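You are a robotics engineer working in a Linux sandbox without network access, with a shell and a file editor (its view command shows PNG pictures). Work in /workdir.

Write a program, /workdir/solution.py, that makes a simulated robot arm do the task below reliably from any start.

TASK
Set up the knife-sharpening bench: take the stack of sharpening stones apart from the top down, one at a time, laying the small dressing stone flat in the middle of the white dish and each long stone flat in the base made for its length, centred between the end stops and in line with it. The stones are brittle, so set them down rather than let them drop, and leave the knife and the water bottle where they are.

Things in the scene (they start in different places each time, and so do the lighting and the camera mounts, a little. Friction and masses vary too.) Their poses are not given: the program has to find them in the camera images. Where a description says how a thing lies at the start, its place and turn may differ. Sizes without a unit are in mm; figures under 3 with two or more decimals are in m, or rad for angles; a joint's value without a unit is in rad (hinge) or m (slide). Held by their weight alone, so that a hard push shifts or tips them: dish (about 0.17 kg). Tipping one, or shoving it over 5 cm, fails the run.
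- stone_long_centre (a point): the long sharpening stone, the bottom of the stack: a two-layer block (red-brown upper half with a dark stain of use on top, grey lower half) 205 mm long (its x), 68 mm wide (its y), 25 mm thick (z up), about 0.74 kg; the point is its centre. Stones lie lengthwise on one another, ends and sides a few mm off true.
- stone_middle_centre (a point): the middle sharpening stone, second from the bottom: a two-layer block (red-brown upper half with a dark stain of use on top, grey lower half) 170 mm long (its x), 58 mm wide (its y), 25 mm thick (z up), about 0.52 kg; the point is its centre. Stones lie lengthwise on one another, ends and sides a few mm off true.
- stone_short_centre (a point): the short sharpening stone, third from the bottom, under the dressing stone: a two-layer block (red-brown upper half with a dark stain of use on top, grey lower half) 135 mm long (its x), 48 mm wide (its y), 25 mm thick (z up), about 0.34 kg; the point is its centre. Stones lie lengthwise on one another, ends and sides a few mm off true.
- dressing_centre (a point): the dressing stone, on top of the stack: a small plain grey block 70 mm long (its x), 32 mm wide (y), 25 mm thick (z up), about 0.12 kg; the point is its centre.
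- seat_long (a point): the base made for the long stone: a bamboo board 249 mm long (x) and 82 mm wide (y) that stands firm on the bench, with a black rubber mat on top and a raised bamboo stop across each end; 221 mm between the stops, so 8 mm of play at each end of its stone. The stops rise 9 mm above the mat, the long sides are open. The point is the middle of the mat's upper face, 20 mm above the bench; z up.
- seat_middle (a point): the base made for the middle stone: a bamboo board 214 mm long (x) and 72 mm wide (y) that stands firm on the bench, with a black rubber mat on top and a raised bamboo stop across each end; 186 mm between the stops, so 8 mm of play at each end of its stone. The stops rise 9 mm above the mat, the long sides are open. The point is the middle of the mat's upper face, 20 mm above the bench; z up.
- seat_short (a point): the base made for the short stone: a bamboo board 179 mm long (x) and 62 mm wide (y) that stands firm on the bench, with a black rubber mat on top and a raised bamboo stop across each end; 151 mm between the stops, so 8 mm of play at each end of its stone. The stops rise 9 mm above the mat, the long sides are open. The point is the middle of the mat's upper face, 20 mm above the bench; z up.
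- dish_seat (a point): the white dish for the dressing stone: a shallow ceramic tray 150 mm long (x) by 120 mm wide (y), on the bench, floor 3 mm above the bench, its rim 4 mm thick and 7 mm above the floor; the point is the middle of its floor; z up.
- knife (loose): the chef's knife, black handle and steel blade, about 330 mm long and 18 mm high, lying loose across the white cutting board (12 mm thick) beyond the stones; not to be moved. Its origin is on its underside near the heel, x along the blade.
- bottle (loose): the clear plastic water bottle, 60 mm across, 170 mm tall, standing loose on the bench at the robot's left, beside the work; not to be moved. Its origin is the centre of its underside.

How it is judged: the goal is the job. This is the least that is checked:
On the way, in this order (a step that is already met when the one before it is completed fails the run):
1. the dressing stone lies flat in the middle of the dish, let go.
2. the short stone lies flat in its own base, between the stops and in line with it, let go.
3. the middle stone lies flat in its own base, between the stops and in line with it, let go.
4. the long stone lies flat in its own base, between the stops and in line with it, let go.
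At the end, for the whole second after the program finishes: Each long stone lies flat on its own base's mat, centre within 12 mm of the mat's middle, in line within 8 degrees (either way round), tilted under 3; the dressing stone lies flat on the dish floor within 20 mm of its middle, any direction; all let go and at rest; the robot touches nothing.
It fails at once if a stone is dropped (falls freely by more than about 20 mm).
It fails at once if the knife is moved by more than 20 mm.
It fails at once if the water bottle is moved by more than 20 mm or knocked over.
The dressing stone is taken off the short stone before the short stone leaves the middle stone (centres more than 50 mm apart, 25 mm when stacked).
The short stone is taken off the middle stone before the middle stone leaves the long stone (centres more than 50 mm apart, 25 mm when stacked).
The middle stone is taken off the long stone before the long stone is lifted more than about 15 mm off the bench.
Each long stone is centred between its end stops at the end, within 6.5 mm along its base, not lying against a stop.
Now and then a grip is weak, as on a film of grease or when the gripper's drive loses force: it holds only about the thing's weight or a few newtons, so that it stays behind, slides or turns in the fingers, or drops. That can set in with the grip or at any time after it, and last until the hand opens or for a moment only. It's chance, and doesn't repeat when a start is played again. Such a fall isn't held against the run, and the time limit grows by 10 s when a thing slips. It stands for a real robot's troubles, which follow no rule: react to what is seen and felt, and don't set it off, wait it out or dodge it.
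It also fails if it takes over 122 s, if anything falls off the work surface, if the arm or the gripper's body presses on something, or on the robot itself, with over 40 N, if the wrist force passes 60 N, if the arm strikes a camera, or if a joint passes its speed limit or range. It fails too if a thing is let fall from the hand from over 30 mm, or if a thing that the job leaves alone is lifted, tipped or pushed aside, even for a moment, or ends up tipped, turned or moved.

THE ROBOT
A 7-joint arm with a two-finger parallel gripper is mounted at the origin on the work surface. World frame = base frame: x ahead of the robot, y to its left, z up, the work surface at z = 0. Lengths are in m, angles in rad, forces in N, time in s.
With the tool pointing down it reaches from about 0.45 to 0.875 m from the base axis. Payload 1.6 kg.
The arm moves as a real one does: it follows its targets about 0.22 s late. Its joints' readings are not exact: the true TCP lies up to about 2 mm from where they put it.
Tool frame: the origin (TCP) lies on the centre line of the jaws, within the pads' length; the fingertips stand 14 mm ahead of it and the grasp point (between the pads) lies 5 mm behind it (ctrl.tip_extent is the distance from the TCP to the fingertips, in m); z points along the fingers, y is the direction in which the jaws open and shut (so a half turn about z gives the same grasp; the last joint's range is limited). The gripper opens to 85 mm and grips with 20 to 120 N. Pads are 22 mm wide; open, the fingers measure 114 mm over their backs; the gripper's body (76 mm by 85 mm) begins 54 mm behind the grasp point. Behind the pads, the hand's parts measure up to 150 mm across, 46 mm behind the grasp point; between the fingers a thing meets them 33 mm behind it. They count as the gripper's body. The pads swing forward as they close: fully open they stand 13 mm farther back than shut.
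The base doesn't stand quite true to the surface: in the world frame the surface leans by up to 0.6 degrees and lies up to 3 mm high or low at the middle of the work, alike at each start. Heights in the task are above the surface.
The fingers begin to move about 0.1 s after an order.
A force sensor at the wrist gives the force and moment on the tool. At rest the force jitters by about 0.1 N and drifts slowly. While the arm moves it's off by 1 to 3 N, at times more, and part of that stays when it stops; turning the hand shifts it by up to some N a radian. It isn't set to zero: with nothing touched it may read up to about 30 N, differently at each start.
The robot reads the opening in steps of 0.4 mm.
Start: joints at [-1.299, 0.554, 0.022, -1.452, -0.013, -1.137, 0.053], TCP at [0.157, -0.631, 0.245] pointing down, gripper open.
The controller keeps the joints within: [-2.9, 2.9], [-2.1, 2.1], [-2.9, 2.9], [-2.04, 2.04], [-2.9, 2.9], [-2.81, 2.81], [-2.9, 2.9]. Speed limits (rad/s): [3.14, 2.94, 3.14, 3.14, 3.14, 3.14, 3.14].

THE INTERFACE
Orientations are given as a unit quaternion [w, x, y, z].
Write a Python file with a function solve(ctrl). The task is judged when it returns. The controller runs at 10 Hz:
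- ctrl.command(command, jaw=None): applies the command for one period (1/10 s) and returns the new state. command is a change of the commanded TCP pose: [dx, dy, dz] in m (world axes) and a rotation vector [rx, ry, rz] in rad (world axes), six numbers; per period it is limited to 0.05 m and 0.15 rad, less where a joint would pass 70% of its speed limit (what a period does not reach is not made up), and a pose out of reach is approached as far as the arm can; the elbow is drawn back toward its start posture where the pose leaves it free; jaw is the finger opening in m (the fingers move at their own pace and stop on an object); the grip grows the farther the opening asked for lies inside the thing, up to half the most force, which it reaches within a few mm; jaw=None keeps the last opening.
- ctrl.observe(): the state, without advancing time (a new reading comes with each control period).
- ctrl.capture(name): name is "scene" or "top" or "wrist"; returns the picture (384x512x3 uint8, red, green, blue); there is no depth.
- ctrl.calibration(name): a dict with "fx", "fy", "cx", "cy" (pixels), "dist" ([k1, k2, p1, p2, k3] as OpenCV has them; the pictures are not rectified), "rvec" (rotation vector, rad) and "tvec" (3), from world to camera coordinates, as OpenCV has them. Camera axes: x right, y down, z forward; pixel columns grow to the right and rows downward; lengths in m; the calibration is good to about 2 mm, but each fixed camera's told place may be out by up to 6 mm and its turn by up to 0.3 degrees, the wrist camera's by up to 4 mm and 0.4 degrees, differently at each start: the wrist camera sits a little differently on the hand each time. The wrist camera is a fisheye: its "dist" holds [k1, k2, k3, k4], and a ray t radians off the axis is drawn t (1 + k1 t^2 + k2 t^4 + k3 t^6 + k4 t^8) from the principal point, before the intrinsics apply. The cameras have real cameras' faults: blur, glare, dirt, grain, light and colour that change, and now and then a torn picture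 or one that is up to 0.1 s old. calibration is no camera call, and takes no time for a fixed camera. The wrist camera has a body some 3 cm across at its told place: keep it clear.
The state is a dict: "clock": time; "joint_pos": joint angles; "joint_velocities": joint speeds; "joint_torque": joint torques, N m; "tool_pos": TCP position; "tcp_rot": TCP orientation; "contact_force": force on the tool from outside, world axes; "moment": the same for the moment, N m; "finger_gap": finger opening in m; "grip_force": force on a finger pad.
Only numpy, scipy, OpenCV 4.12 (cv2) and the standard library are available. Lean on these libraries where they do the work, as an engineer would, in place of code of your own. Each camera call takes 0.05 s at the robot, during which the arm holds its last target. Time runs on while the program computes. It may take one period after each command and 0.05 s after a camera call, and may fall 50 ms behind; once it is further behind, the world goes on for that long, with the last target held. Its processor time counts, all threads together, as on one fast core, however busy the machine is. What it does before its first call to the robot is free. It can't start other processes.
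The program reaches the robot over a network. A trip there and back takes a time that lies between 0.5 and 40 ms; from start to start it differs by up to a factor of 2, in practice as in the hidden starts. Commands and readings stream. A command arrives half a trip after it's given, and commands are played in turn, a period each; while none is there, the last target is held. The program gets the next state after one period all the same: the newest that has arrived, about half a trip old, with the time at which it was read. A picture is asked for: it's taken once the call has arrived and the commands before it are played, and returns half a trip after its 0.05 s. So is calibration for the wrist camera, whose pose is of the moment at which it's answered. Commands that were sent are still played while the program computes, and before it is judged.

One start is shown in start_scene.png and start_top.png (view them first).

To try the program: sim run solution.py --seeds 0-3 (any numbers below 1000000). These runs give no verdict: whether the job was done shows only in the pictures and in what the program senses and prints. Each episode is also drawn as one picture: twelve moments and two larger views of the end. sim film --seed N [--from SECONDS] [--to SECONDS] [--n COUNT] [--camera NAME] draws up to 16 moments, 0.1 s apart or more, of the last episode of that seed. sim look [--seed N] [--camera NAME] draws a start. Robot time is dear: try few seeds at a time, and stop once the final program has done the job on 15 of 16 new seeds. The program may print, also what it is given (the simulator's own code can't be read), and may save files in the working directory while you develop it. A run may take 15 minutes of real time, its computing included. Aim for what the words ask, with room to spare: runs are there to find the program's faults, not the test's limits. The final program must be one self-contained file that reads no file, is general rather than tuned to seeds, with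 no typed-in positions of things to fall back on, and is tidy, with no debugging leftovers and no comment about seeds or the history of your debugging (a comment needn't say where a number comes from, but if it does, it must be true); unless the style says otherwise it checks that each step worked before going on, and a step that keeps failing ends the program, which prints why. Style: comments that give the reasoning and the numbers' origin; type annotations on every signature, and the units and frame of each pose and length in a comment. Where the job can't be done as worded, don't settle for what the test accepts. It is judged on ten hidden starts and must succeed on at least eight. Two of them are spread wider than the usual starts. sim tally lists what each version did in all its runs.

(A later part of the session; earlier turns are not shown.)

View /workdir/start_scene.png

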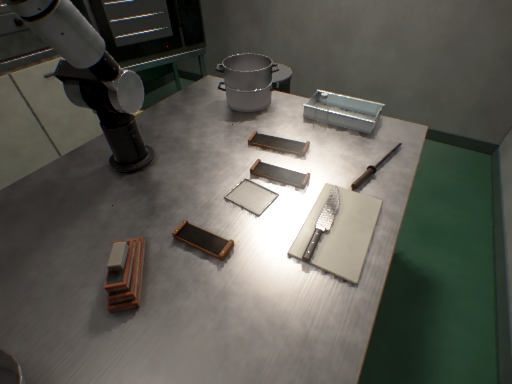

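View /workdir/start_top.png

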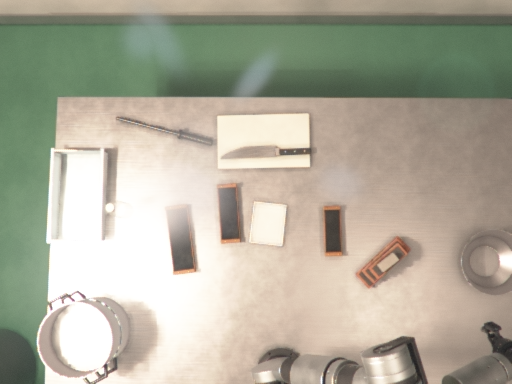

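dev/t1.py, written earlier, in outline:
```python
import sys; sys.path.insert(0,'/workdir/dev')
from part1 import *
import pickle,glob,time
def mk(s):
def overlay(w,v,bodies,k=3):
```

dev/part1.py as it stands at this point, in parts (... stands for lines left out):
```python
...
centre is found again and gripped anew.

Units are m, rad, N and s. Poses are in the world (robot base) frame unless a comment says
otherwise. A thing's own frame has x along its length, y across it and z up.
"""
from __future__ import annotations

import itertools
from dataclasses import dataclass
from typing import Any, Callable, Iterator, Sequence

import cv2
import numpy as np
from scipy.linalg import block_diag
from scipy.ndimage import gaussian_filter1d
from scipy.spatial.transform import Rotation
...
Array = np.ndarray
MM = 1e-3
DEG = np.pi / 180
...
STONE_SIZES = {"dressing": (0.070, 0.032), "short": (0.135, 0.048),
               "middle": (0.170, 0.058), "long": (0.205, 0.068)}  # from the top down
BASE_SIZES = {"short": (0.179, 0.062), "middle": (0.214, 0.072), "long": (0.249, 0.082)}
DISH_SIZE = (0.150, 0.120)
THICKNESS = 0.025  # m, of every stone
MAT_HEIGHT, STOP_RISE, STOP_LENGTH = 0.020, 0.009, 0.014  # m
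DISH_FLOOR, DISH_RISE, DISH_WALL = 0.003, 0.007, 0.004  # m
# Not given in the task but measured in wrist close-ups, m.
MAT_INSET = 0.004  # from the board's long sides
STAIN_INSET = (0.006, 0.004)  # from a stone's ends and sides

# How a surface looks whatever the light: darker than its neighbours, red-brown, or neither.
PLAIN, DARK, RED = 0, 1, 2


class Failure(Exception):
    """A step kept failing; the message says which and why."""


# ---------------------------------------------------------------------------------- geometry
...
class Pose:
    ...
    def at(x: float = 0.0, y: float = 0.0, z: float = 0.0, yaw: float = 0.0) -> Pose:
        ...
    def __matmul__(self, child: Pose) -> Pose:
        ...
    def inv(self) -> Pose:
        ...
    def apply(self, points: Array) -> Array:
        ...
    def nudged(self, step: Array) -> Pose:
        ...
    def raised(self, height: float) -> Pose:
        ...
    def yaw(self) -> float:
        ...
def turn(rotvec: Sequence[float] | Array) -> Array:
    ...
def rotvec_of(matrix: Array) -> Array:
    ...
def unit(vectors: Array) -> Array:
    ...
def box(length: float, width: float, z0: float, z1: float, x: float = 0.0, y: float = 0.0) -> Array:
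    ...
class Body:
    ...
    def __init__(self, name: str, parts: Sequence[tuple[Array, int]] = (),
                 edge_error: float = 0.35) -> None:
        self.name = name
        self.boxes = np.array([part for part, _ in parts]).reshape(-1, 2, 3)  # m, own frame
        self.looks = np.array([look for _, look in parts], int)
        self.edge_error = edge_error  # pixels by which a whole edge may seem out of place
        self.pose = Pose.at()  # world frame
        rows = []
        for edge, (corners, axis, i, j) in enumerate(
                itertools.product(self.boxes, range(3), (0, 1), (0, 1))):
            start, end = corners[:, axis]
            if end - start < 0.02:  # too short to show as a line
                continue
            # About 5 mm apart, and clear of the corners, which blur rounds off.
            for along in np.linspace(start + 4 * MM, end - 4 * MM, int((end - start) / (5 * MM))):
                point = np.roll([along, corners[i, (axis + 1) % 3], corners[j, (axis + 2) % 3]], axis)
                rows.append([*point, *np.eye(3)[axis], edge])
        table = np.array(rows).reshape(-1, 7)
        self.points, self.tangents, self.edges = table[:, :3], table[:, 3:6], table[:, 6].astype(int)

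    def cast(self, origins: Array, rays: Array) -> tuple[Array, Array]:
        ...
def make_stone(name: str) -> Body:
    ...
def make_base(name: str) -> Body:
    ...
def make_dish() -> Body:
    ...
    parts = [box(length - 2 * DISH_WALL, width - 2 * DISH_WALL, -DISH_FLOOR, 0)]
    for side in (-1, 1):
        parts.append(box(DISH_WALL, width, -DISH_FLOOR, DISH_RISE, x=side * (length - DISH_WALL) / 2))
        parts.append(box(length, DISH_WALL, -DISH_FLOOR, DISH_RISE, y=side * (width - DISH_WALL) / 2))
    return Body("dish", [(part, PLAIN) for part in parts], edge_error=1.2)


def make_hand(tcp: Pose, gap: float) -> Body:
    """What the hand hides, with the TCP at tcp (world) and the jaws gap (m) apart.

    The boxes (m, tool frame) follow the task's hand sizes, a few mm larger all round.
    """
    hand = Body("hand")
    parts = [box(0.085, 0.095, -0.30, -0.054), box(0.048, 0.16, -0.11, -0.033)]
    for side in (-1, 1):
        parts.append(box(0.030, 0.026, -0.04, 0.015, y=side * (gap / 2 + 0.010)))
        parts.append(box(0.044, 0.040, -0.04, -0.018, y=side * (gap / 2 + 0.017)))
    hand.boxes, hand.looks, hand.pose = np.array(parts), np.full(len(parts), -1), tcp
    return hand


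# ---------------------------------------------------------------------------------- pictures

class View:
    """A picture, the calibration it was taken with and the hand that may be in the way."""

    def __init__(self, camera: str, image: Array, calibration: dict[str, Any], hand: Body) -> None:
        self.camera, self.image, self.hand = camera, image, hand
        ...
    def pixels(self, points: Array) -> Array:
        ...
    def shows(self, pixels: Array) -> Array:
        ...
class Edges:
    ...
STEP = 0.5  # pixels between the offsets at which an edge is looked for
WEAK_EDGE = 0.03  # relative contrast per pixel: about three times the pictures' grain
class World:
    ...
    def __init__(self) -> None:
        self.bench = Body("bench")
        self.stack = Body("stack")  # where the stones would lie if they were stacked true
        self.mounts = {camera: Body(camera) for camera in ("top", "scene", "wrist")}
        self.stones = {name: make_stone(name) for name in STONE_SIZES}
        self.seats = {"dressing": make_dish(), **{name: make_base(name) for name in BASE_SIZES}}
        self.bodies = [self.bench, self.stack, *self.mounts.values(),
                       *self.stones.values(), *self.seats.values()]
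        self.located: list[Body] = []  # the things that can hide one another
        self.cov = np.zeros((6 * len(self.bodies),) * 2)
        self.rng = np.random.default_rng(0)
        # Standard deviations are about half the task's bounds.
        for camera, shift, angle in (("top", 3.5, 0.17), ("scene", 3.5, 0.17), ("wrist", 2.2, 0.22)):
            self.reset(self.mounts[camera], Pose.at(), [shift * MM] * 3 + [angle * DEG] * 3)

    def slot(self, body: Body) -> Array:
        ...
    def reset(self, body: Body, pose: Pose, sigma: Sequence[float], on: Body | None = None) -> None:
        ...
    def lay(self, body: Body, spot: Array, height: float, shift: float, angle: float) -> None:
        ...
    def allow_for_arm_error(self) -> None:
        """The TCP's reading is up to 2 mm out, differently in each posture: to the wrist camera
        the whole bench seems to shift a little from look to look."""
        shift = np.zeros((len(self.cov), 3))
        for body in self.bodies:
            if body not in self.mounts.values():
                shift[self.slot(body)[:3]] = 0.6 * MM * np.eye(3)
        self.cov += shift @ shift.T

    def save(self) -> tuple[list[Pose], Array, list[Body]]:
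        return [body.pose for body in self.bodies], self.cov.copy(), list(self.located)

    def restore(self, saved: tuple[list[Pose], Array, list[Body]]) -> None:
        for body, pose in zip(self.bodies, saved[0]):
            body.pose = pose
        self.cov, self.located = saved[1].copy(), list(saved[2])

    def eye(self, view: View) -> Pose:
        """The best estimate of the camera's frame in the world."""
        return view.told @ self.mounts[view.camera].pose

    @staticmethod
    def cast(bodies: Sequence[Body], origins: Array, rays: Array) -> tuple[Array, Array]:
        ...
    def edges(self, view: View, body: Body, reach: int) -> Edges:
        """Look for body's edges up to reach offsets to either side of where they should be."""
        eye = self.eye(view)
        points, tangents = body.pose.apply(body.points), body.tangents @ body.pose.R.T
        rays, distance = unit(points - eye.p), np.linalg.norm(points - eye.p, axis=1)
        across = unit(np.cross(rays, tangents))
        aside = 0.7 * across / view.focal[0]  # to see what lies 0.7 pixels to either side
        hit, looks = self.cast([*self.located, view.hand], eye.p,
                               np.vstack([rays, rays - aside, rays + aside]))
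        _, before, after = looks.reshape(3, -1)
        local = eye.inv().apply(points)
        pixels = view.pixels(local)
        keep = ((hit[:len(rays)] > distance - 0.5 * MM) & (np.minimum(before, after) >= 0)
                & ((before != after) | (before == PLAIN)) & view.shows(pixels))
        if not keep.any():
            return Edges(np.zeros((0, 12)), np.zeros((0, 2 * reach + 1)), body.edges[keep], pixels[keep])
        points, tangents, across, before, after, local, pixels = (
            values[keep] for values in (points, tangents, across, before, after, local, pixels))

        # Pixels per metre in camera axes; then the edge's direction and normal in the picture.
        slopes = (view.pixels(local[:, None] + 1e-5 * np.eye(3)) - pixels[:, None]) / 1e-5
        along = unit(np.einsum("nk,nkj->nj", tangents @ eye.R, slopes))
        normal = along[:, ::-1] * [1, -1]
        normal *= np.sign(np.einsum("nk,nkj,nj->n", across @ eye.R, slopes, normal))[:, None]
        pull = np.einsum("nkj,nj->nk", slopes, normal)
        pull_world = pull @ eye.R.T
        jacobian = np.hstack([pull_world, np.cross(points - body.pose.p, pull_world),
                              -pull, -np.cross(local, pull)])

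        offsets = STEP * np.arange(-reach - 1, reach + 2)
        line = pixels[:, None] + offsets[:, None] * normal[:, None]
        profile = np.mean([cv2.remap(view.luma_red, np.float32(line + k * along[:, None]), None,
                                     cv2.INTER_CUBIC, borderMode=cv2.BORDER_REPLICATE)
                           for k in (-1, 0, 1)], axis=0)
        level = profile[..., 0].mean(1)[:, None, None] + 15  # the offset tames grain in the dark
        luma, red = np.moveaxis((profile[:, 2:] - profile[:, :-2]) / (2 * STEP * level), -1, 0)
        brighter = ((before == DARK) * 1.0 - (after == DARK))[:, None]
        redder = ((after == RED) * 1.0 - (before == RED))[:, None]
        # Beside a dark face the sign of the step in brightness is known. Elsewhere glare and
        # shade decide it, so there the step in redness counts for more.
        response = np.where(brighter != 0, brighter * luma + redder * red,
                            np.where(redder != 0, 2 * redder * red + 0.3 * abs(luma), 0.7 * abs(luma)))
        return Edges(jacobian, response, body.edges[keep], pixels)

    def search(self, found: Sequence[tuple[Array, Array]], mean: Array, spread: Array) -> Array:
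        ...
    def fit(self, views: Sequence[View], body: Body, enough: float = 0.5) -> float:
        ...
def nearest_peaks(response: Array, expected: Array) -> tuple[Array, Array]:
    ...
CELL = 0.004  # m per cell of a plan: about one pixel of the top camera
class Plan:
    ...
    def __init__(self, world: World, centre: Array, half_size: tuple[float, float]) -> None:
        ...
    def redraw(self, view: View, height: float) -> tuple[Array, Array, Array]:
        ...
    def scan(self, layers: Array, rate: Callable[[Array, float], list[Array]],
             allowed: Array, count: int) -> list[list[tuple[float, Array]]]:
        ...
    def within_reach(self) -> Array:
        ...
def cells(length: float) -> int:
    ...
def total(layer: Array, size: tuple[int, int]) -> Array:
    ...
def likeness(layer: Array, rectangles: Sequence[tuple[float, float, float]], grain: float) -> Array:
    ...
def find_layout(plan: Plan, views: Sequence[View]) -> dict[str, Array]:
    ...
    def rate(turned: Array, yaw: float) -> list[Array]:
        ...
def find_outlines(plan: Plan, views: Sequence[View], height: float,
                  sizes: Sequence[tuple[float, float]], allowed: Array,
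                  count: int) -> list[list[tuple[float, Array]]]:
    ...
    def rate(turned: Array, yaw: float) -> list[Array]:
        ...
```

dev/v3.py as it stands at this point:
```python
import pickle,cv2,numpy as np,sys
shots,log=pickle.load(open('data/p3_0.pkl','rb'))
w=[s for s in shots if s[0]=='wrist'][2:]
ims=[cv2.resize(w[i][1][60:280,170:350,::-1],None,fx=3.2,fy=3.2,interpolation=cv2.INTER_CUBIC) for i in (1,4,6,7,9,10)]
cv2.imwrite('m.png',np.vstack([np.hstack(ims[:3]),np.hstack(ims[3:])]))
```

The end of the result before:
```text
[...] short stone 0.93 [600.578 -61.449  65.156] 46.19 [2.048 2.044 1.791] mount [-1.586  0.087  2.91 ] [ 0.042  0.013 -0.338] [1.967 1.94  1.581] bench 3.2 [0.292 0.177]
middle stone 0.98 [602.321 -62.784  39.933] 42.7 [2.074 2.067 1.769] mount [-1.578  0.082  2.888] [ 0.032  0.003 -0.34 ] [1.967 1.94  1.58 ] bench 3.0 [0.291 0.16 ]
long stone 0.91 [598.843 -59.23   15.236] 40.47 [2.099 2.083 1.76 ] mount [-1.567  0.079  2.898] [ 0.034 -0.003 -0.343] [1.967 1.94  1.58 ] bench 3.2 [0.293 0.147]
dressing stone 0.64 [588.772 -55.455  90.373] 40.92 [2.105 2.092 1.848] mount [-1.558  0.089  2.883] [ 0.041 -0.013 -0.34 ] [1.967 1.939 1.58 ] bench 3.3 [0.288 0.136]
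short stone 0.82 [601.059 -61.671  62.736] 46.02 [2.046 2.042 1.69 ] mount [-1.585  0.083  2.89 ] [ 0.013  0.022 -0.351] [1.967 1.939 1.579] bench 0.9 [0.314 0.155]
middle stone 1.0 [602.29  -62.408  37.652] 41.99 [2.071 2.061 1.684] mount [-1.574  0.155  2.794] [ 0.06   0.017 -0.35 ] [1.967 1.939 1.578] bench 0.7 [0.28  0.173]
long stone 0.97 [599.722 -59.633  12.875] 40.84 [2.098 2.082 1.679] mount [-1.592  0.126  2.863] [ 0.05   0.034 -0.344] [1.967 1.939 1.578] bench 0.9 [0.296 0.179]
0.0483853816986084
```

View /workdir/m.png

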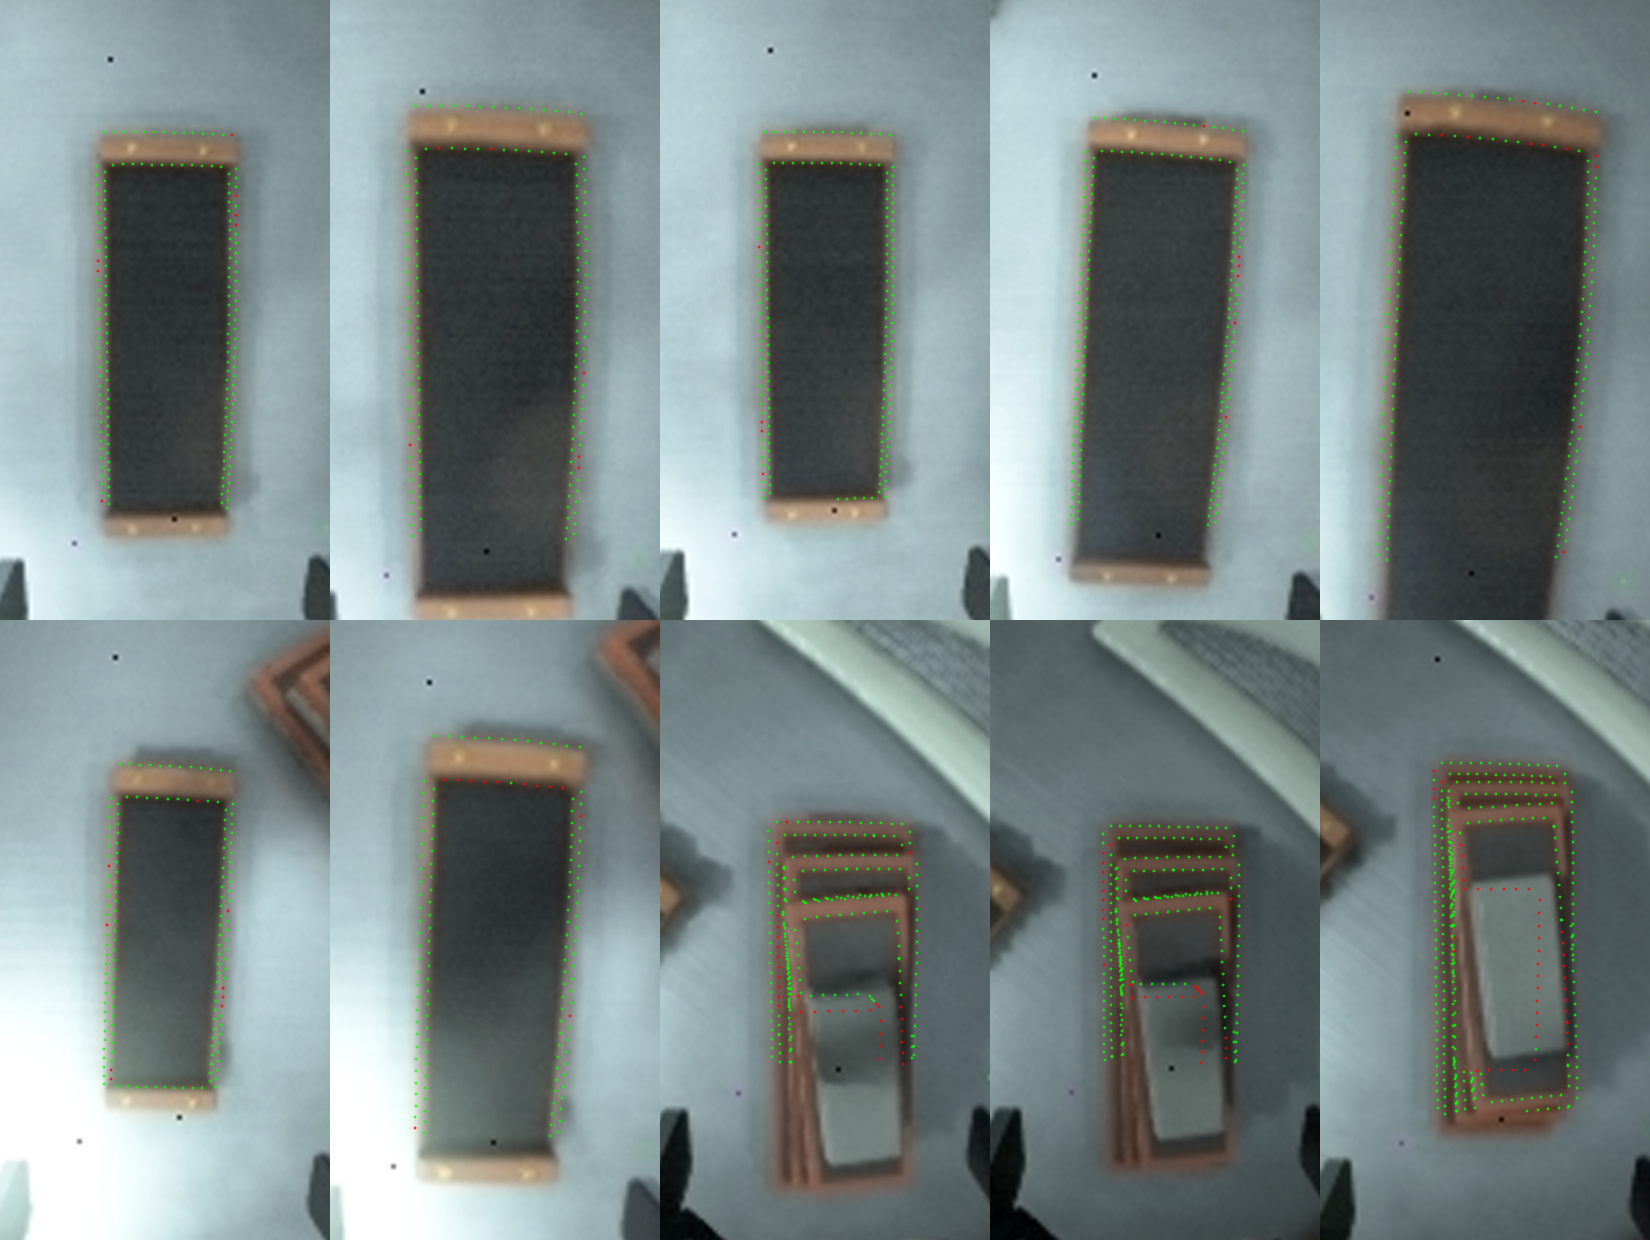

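```bash
cd /workdir; cat > dev/t3.py <<'E'
from t1 import *
out=[]
fs=sorted(glob.glob('data/p2_*'))
vs=[mk(pickle.load(open(f,'rb'))[-1]) for f in fs[:4]]
sh,_=pickle.load(open('data/p1_0.pkl','rb')); W=[mk(s) for s in sh if s[0]=='wrist']; vs+=[W[3],W[4]]
k=7
def back(g): return 0.057*(np.cos(-.1)-np.cos(np.arcsin(np.sin(-.1)+g/2/.057)))
for v,g in zip(vs,[.0853]*5+[.0502]):
    im=cv2.resize((255*(v.image[190:280,200:340,::-1]/255.)**.6).astype('u1'),None,fx=k,fy=k,interpolation=cv2.INTER_CUBIC)
    tip=.014-back(g)
    for s in (-1,1):
        b=Body('p',[(box(.022,.0075,tip-.0375,tip,y=s*(g/2+.00375)),DARK)])
        px=v.pixels(v.told.inv().apply(v.hand.pose.apply(b.points)))
        for p in px: cv2.circle(im,tuple(np.round((p-[200,190]+.5)*k-.5).astype(int)),1,(0,255,0),-1)
    out.append(im)
cv2.imwrite('m.png',np.vstack([np.hstack(out[i:i+2]) for i in (0,2,4)]))
E
OMP_NUM_THREADS=1 python dev/t3.py
```

View /workdir/m.png

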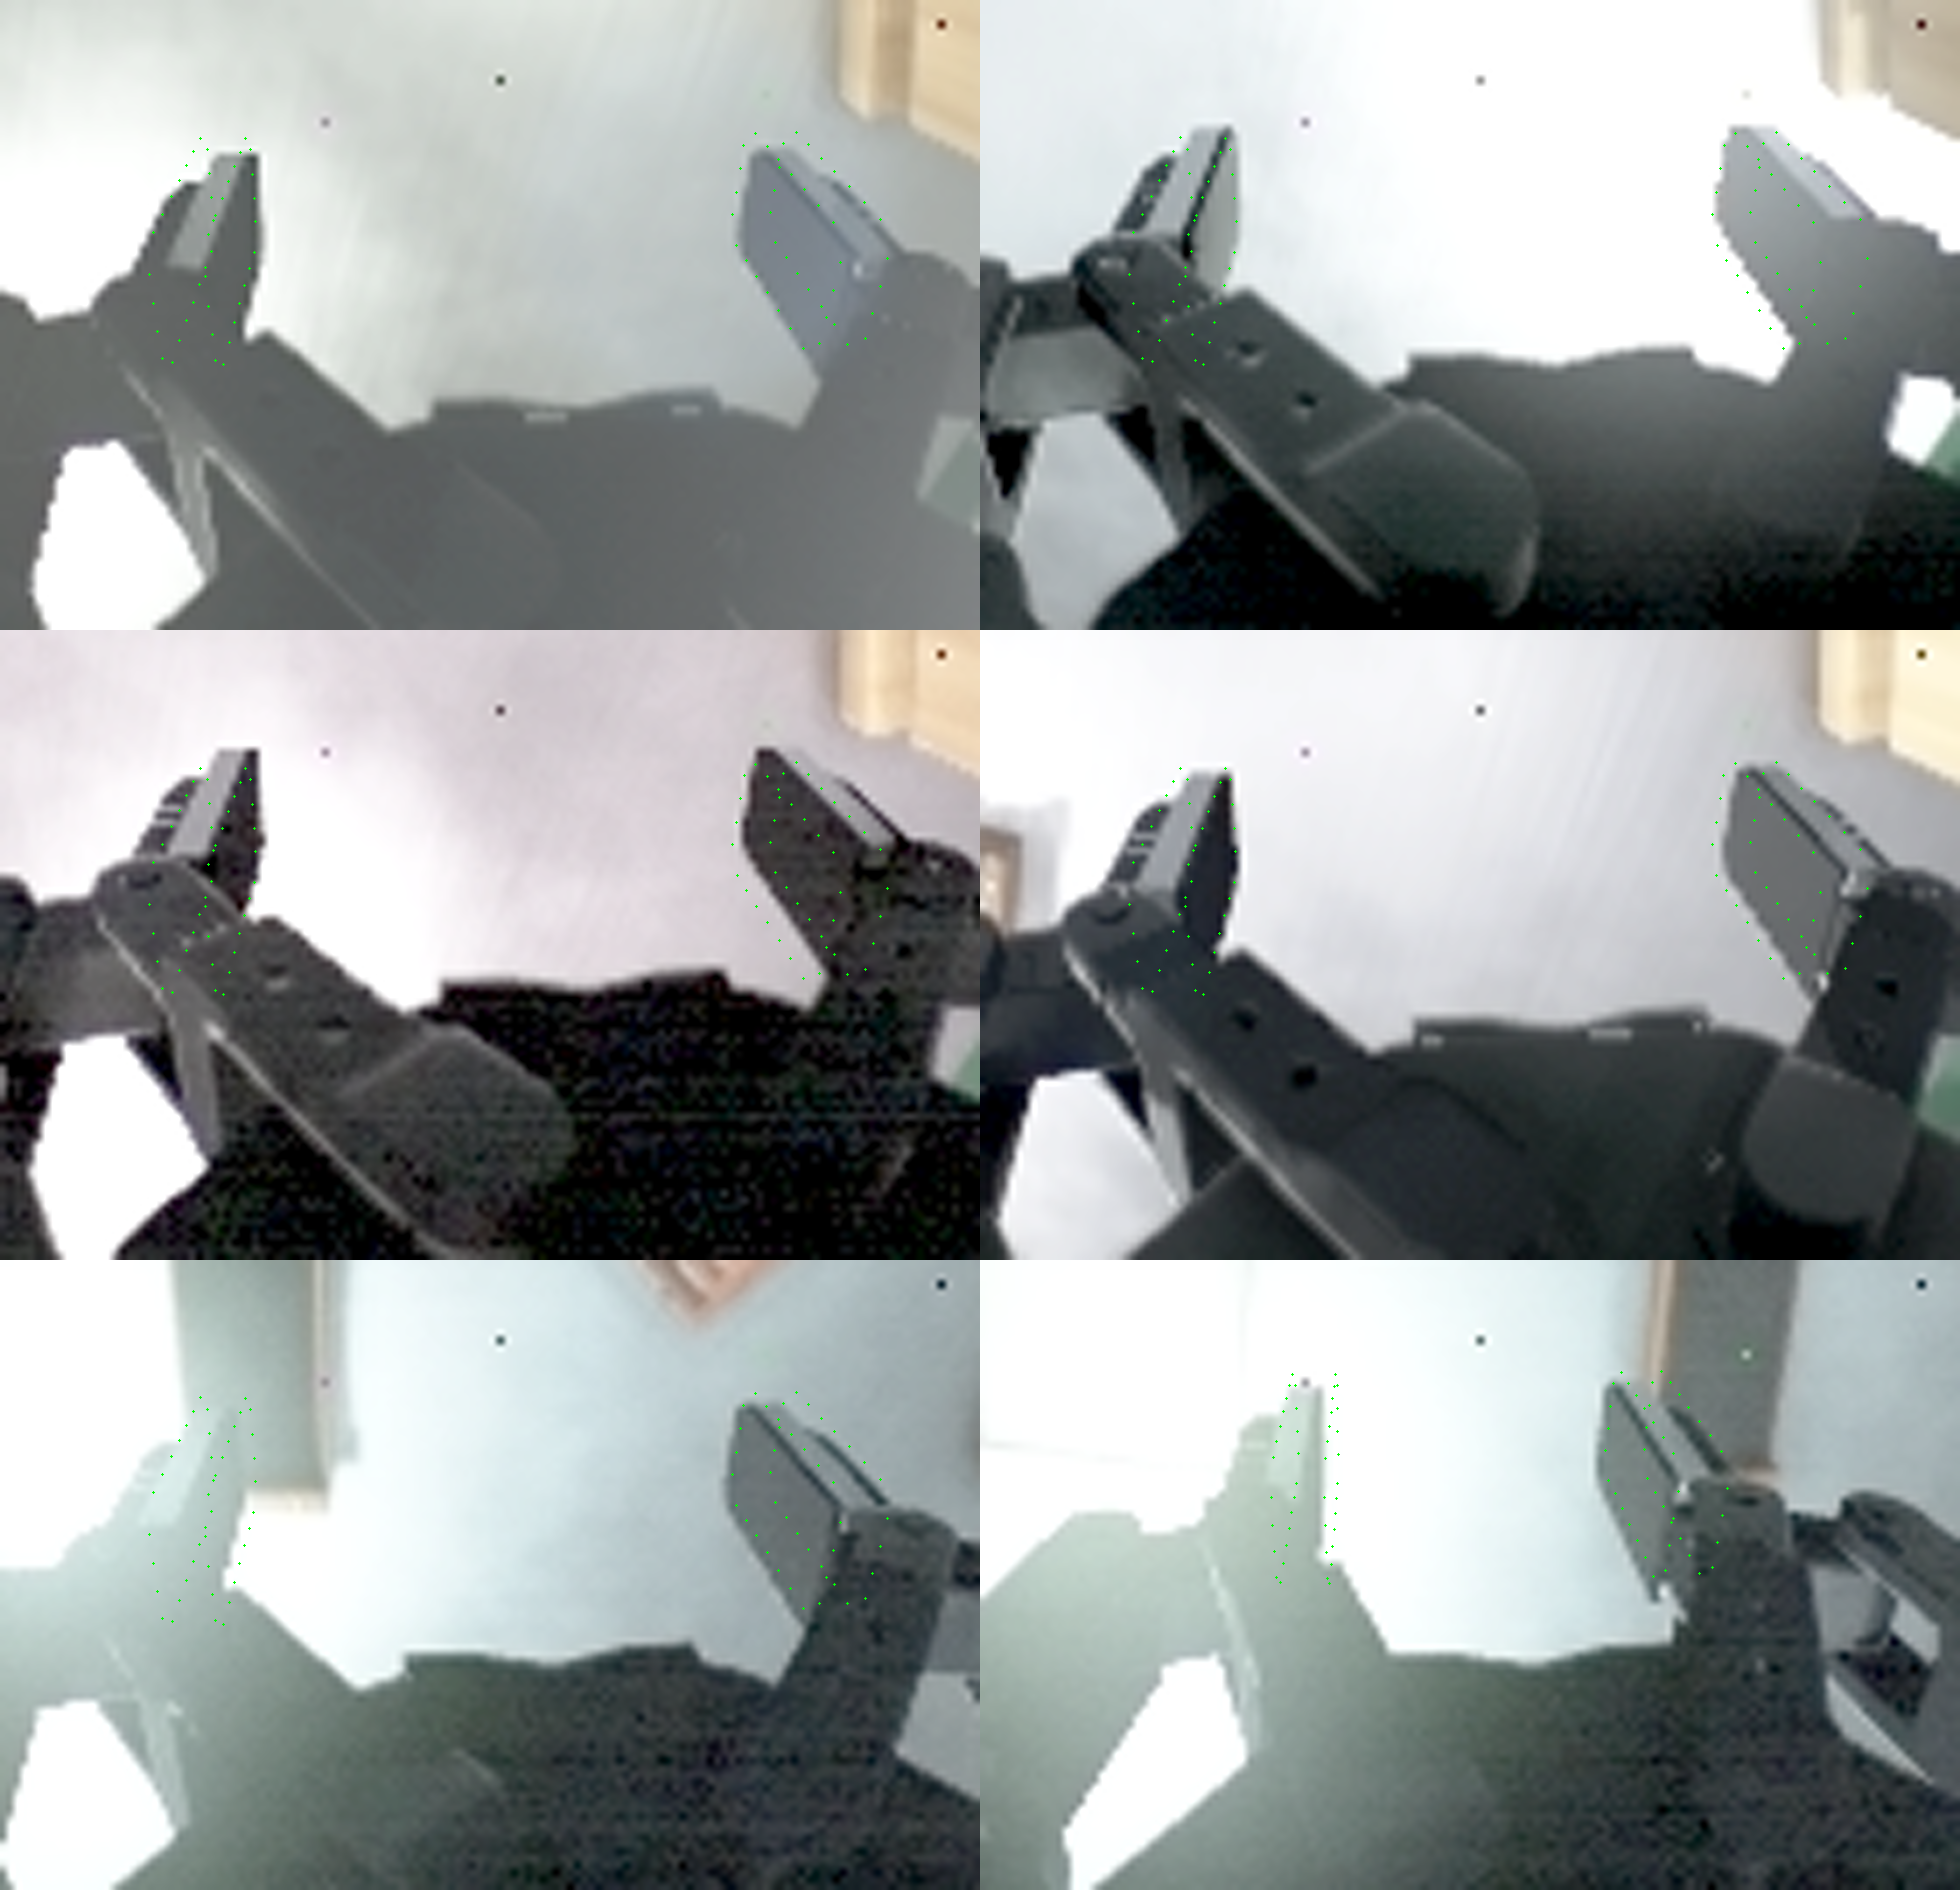

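```bash
cd /workdir; python - <<'E'
s=open('dev/part1.py').read()
s=s.replace('''                 edge_error: float = 0.35) -> None:
        self.name = name''','''                 edge_error: float = 0.35, spacing: float = 5 * MM) -> None:
        self.name = name''')
s=s.replace('''            if end - start < 0.02:  # too short to show as a line
                continue
            # About 5 mm apart, and clear of the corners, which blur rounds off.
            for along in np.linspace(start + 4 * MM, end - 4 * MM, int((end - start) / (5 * MM))):
''','''            if end - start < 4 * spacing:  # too short to show as a line
                continue
            # The corners are left out: blur rounds them off.
            for along in np.linspace(start, end, int((end - start) / spacing) + 1)[1:-1]:
''')
a=s.index("def make_hand"); b=s.index("# ---------------------------------------------------------------------------------- pictures")
s=s[:a]+'''def tip_reach(gap: float) -> float:
    """How far the fingertips stand ahead of the TCP (m) with the jaws gap (m) apart.

    The task gives 14 mm shut and 13 mm less fully open; the pads swing on an arc in between.
    """
    return 0.014 - 0.013 * (gap / FULL_GAP) ** 2.5


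def make_pads() -> Body:
    """The outer 16 mm of the open pads, which the wrist camera sees clear; origin at the TCP."""
    tip, thickness = tip_reach(FULL_GAP), 7.5 * MM  # the thickness is from wrist pictures
    parts = [(box(0.022, thickness, tip - 0.016, tip, y=side * (FULL_GAP + thickness) / 2), DARK)
             for side in (-1, 1)]
    return Body("pads", parts, edge_error=0.4, spacing=1.5 * MM)


def make_hand(tcp: Pose, gap: float, with_pads: bool = True) -> Body:
    """What the hand hides, with the TCP at tcp (world) and the jaws gap (m) apart.

    The boxes (m, tool frame) cover its outline in wrist pictures, with a few mm to spare.
    """
    tip = tip_reach(gap)
    parts = [box(0.080, 0.095, -0.30, tip_reach(FULL_GAP) - 0.090)]
    for side in (-1, 1):
        parts += [box(0.028, 0.014, tip - 0.04, tip - 0.014, y=side * (gap / 2 + 0.005)),
                  box(0.042, 0.036, tip - 0.08, tip - 0.030, y=side * (gap / 2 + 0.018)),
                  box(0.044, 0.030, tip - 0.09, tip - 0.048, y=side * (gap / 4 + 0.016)),
                  box(0.016, 0.010, tip - 0.04, tip - 0.003, y=side * (gap / 2 + 0.012))]
        if with_pads:
            parts.append(box(0.027, 0.013, tip - 0.04, tip + 0.002, y=side * (gap / 2 + 0.004)))
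    hand = Body("hand")
    hand.boxes, hand.looks, hand.pose = np.array(parts), np.full(len(parts), HAND), tcp
    return hand


'''+s[b:]
s=s.replace("PLAIN, DARK, RED = 0, 1, 2","PLAIN, DARK, RED = 0, 1, 2\nHAND = -1  # edges that border on the hand are not used")
s=s.replace("(np.minimum(before, after) >= 0)","(before != HAND) & (after != HAND)")
s=s.replace("# Not given in the task but","FULL_GAP = 0.085  # m, the jaws wide open\n# Not given in the task but")
s=s.replace('''        self.bodies = [self.bench, self.stack,''','''        self.pads = make_pads()
        self.bodies = [self.bench, self.stack, self.pads,''')
s=s.replace("if body not in self.mounts.values():","if body not in (self.pads, *self.mounts.values()):")
s=s.replace('''    def eye(self, view''','''    def calibrate_wrist(self, view: View) -> float:
        """Learn the wrist camera's mount from the open pads; returns the share of edges found."""
        self.pads.pose = view.hand.pose
        padless = copy.copy(view)
        padless.hand = make_hand(view.hand.pose, FULL_GAP, with_pads=False)
        located, self.located = self.located, [self.pads]
        share = self.fit([padless], self.pads, enough=0.7)
        self.located = located
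        return share

    def eye(self, view''').replace("import itertools","import copy\nimport itertools")
open('dev/part1.py','w').write(s)
E
cat > dev/t3.py <<'E'
from t1 import *
out=[]
fs=sorted(glob.glob('data/p2_*'))
vs=[mk(pickle.load(open(f,'rb'))[-1]) for f in fs]
sh,_=pickle.load(open('data/p3_0.pkl','rb')); W=[mk(s) for s in sh if s[0]=='wrist']; vs+=W
M=[]
for v in vs:
    w=World(); s=w.calibrate_wrist(v); m=w.mounts['wrist']; Rt=v.hand.pose.R.T@v.told.R
    M.append(Rt@m.pose.p*1e3); C=w.cov[np.ix_(w.slot(m),w.slot(m))][:3,:3]
    print(round(s,2),M[-1],rotvec_of(m.pose.R)/DEG,np.sqrt(np.diag(Rt@C@Rt.T))*1e3)
    if len(out)<5:
        import copy
        v2=copy.copy(v); v2.hand=make_hand(v.hand.pose,.085,False); w.located=[w.pads]
        im,c=overlay(w,v2,[w.pads],6); out.append(crop(im,c+[0,100],700,420))
print(np.mean(M[:13],0),np.std(M[:13],0))
sh,_=pickle.load(open('data/p1_0.pkl','rb')); W=[mk(s) for s in sh if s[0]=='wrist']
for v in (W[2],W[4],W[5]):
    w=World(); w.calibrate_wrist(W[0]); im=cv2.resize(v.image[...,::-1],None,fx=3,fy=3)
    P=np.stack(np.meshgrid(np.arange(-.5,.3,.005),np.arange(-.4,.4,.005),[.2]),-1).reshape(-1,3); P=v.hand.pose.apply(P); e=w.eye(v)
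    hit=np.isfinite(v.hand.cast(e.p,unit(P-e.p))[0])
    for p in v.pixels(e.inv().apply(P[hit])): cv2.circle(im,tuple(np.round((p+.5)*3-.5).astype(int)),0,(0,255,255),-1)
    out.append(crop(im,[790,750],700,420))
cv2.imwrite('m.png',np.vstack([np.hstack(out[i:i+2]) for i in (0,2,4,6)]))
E
OMP_NUM_THREADS=1 python dev/t3.py
```

View /workdir/m.png

```text
1.0 [ 3.87  -1.491  1.282] [ 0.107 -0.033  0.047] [0.635 0.634 0.901]
0.94 [ 0.098 -0.864  0.071] [ 0.007 -0.029  0.022] [0.631 0.635 0.918]
0.97 [-1.438 -1.781  0.384] [-0.025 -0.052  0.027] [0.626 0.631 0.92 ]
1.0 [ 0.912 -1.066  3.116] [ 0.063 -0.036  0.09 ] [0.619 0.626 0.89 ]
1.0 [ 1.013 -2.103  4.295] [ 0.078 -0.069  0.102] [0.614 0.621 0.879]
1.0 [1.088 0.123 2.634] [ 0.061 -0.002  0.088] [0.62  0.629 0.893]
0.86 [ 4.973 -2.395 -2.511] [ 0.088 -0.046 -0.021] [0.7   0.709 1.085]
1.0 [ 1.105 -2.315  2.726] [ 0.063 -0.071  0.076] [0.621 0.626 0.892]
1.0 [3.055 1.426 0.246] [0.082 0.059 0.061] [0.631 0.634 0.884]
1.0 [ 3.954 -1.924  1.5  ] [ 0.117 -0.059  0.013] [0.635 0.633 0.901]
1.0 [ 0.248 -0.7    3.369] [ 0.05  -0.028  0.081] [0.616 0.625 0.888]
1.0 [ 1.402 -2.869  3.269] [ 0.084 -0.084  0.12 ] [0.622 0.624 0.888]
1.0 [2.518 1.571 2.199] [0.09  0.036 0.057] [0.622 0.629 0.868]
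0.86 [ 5.231 -1.135 -2.514] [0.094 0.011 0.099] [0.71  0.721 1.116]
0.86 [ 5.411 -1.232 -2.603] [0.098 0.009 0.093] [0.71  0.72  1.117]
0.86 [ 5.492 -1.232 -2.685] [0.096 0.011 0.092] [0.711 0.72  1.119]
0.86 [ 5.432 -1.186 -2.623] [0.096 0.012 0.108] [0.711 0.721 1.117]
0.86 [ 5.496 -1.19  -2.527] [0.098 0.01  0.099] [0.711 0.72  1.118]
0.86 [ 5.393 -1.232 -2.463] [0.096 0.009 0.083] [0.711 0.72  1.119]
0.86 [ 5.497 -1.153 -2.71 ] [0.097 0.01  0.088] [0.714 0.722 1.119]
1.0 [2.657 1.583 2.473] [0.101 0.033 0.04 ] [0.624 0.629 0.869]
0.83 [ 5.6   -1.33  -2.691] [0.1   0.004 0.071] [0.713 0.721 1.123]
1.0 [2.638 1.586 2.508] [0.1   0.035 0.053] [0.623 0.628 0.868]
0.83 [ 5.456 -1.21  -2.713] [0.095 0.017 0.126] [0.732 0.736 1.166]
0.83 [ 5.507 -1.246 -2.569] [0.098 0.016 0.12 ] [0.732 0.734 1.168]
0.83 [ 5.438 -1.164 -2.664] [0.096 0.017 0.131] [0.73  0.734 1.161]
[ 1.754 -1.107  1.737] [1.741 1.353 1.767]
```

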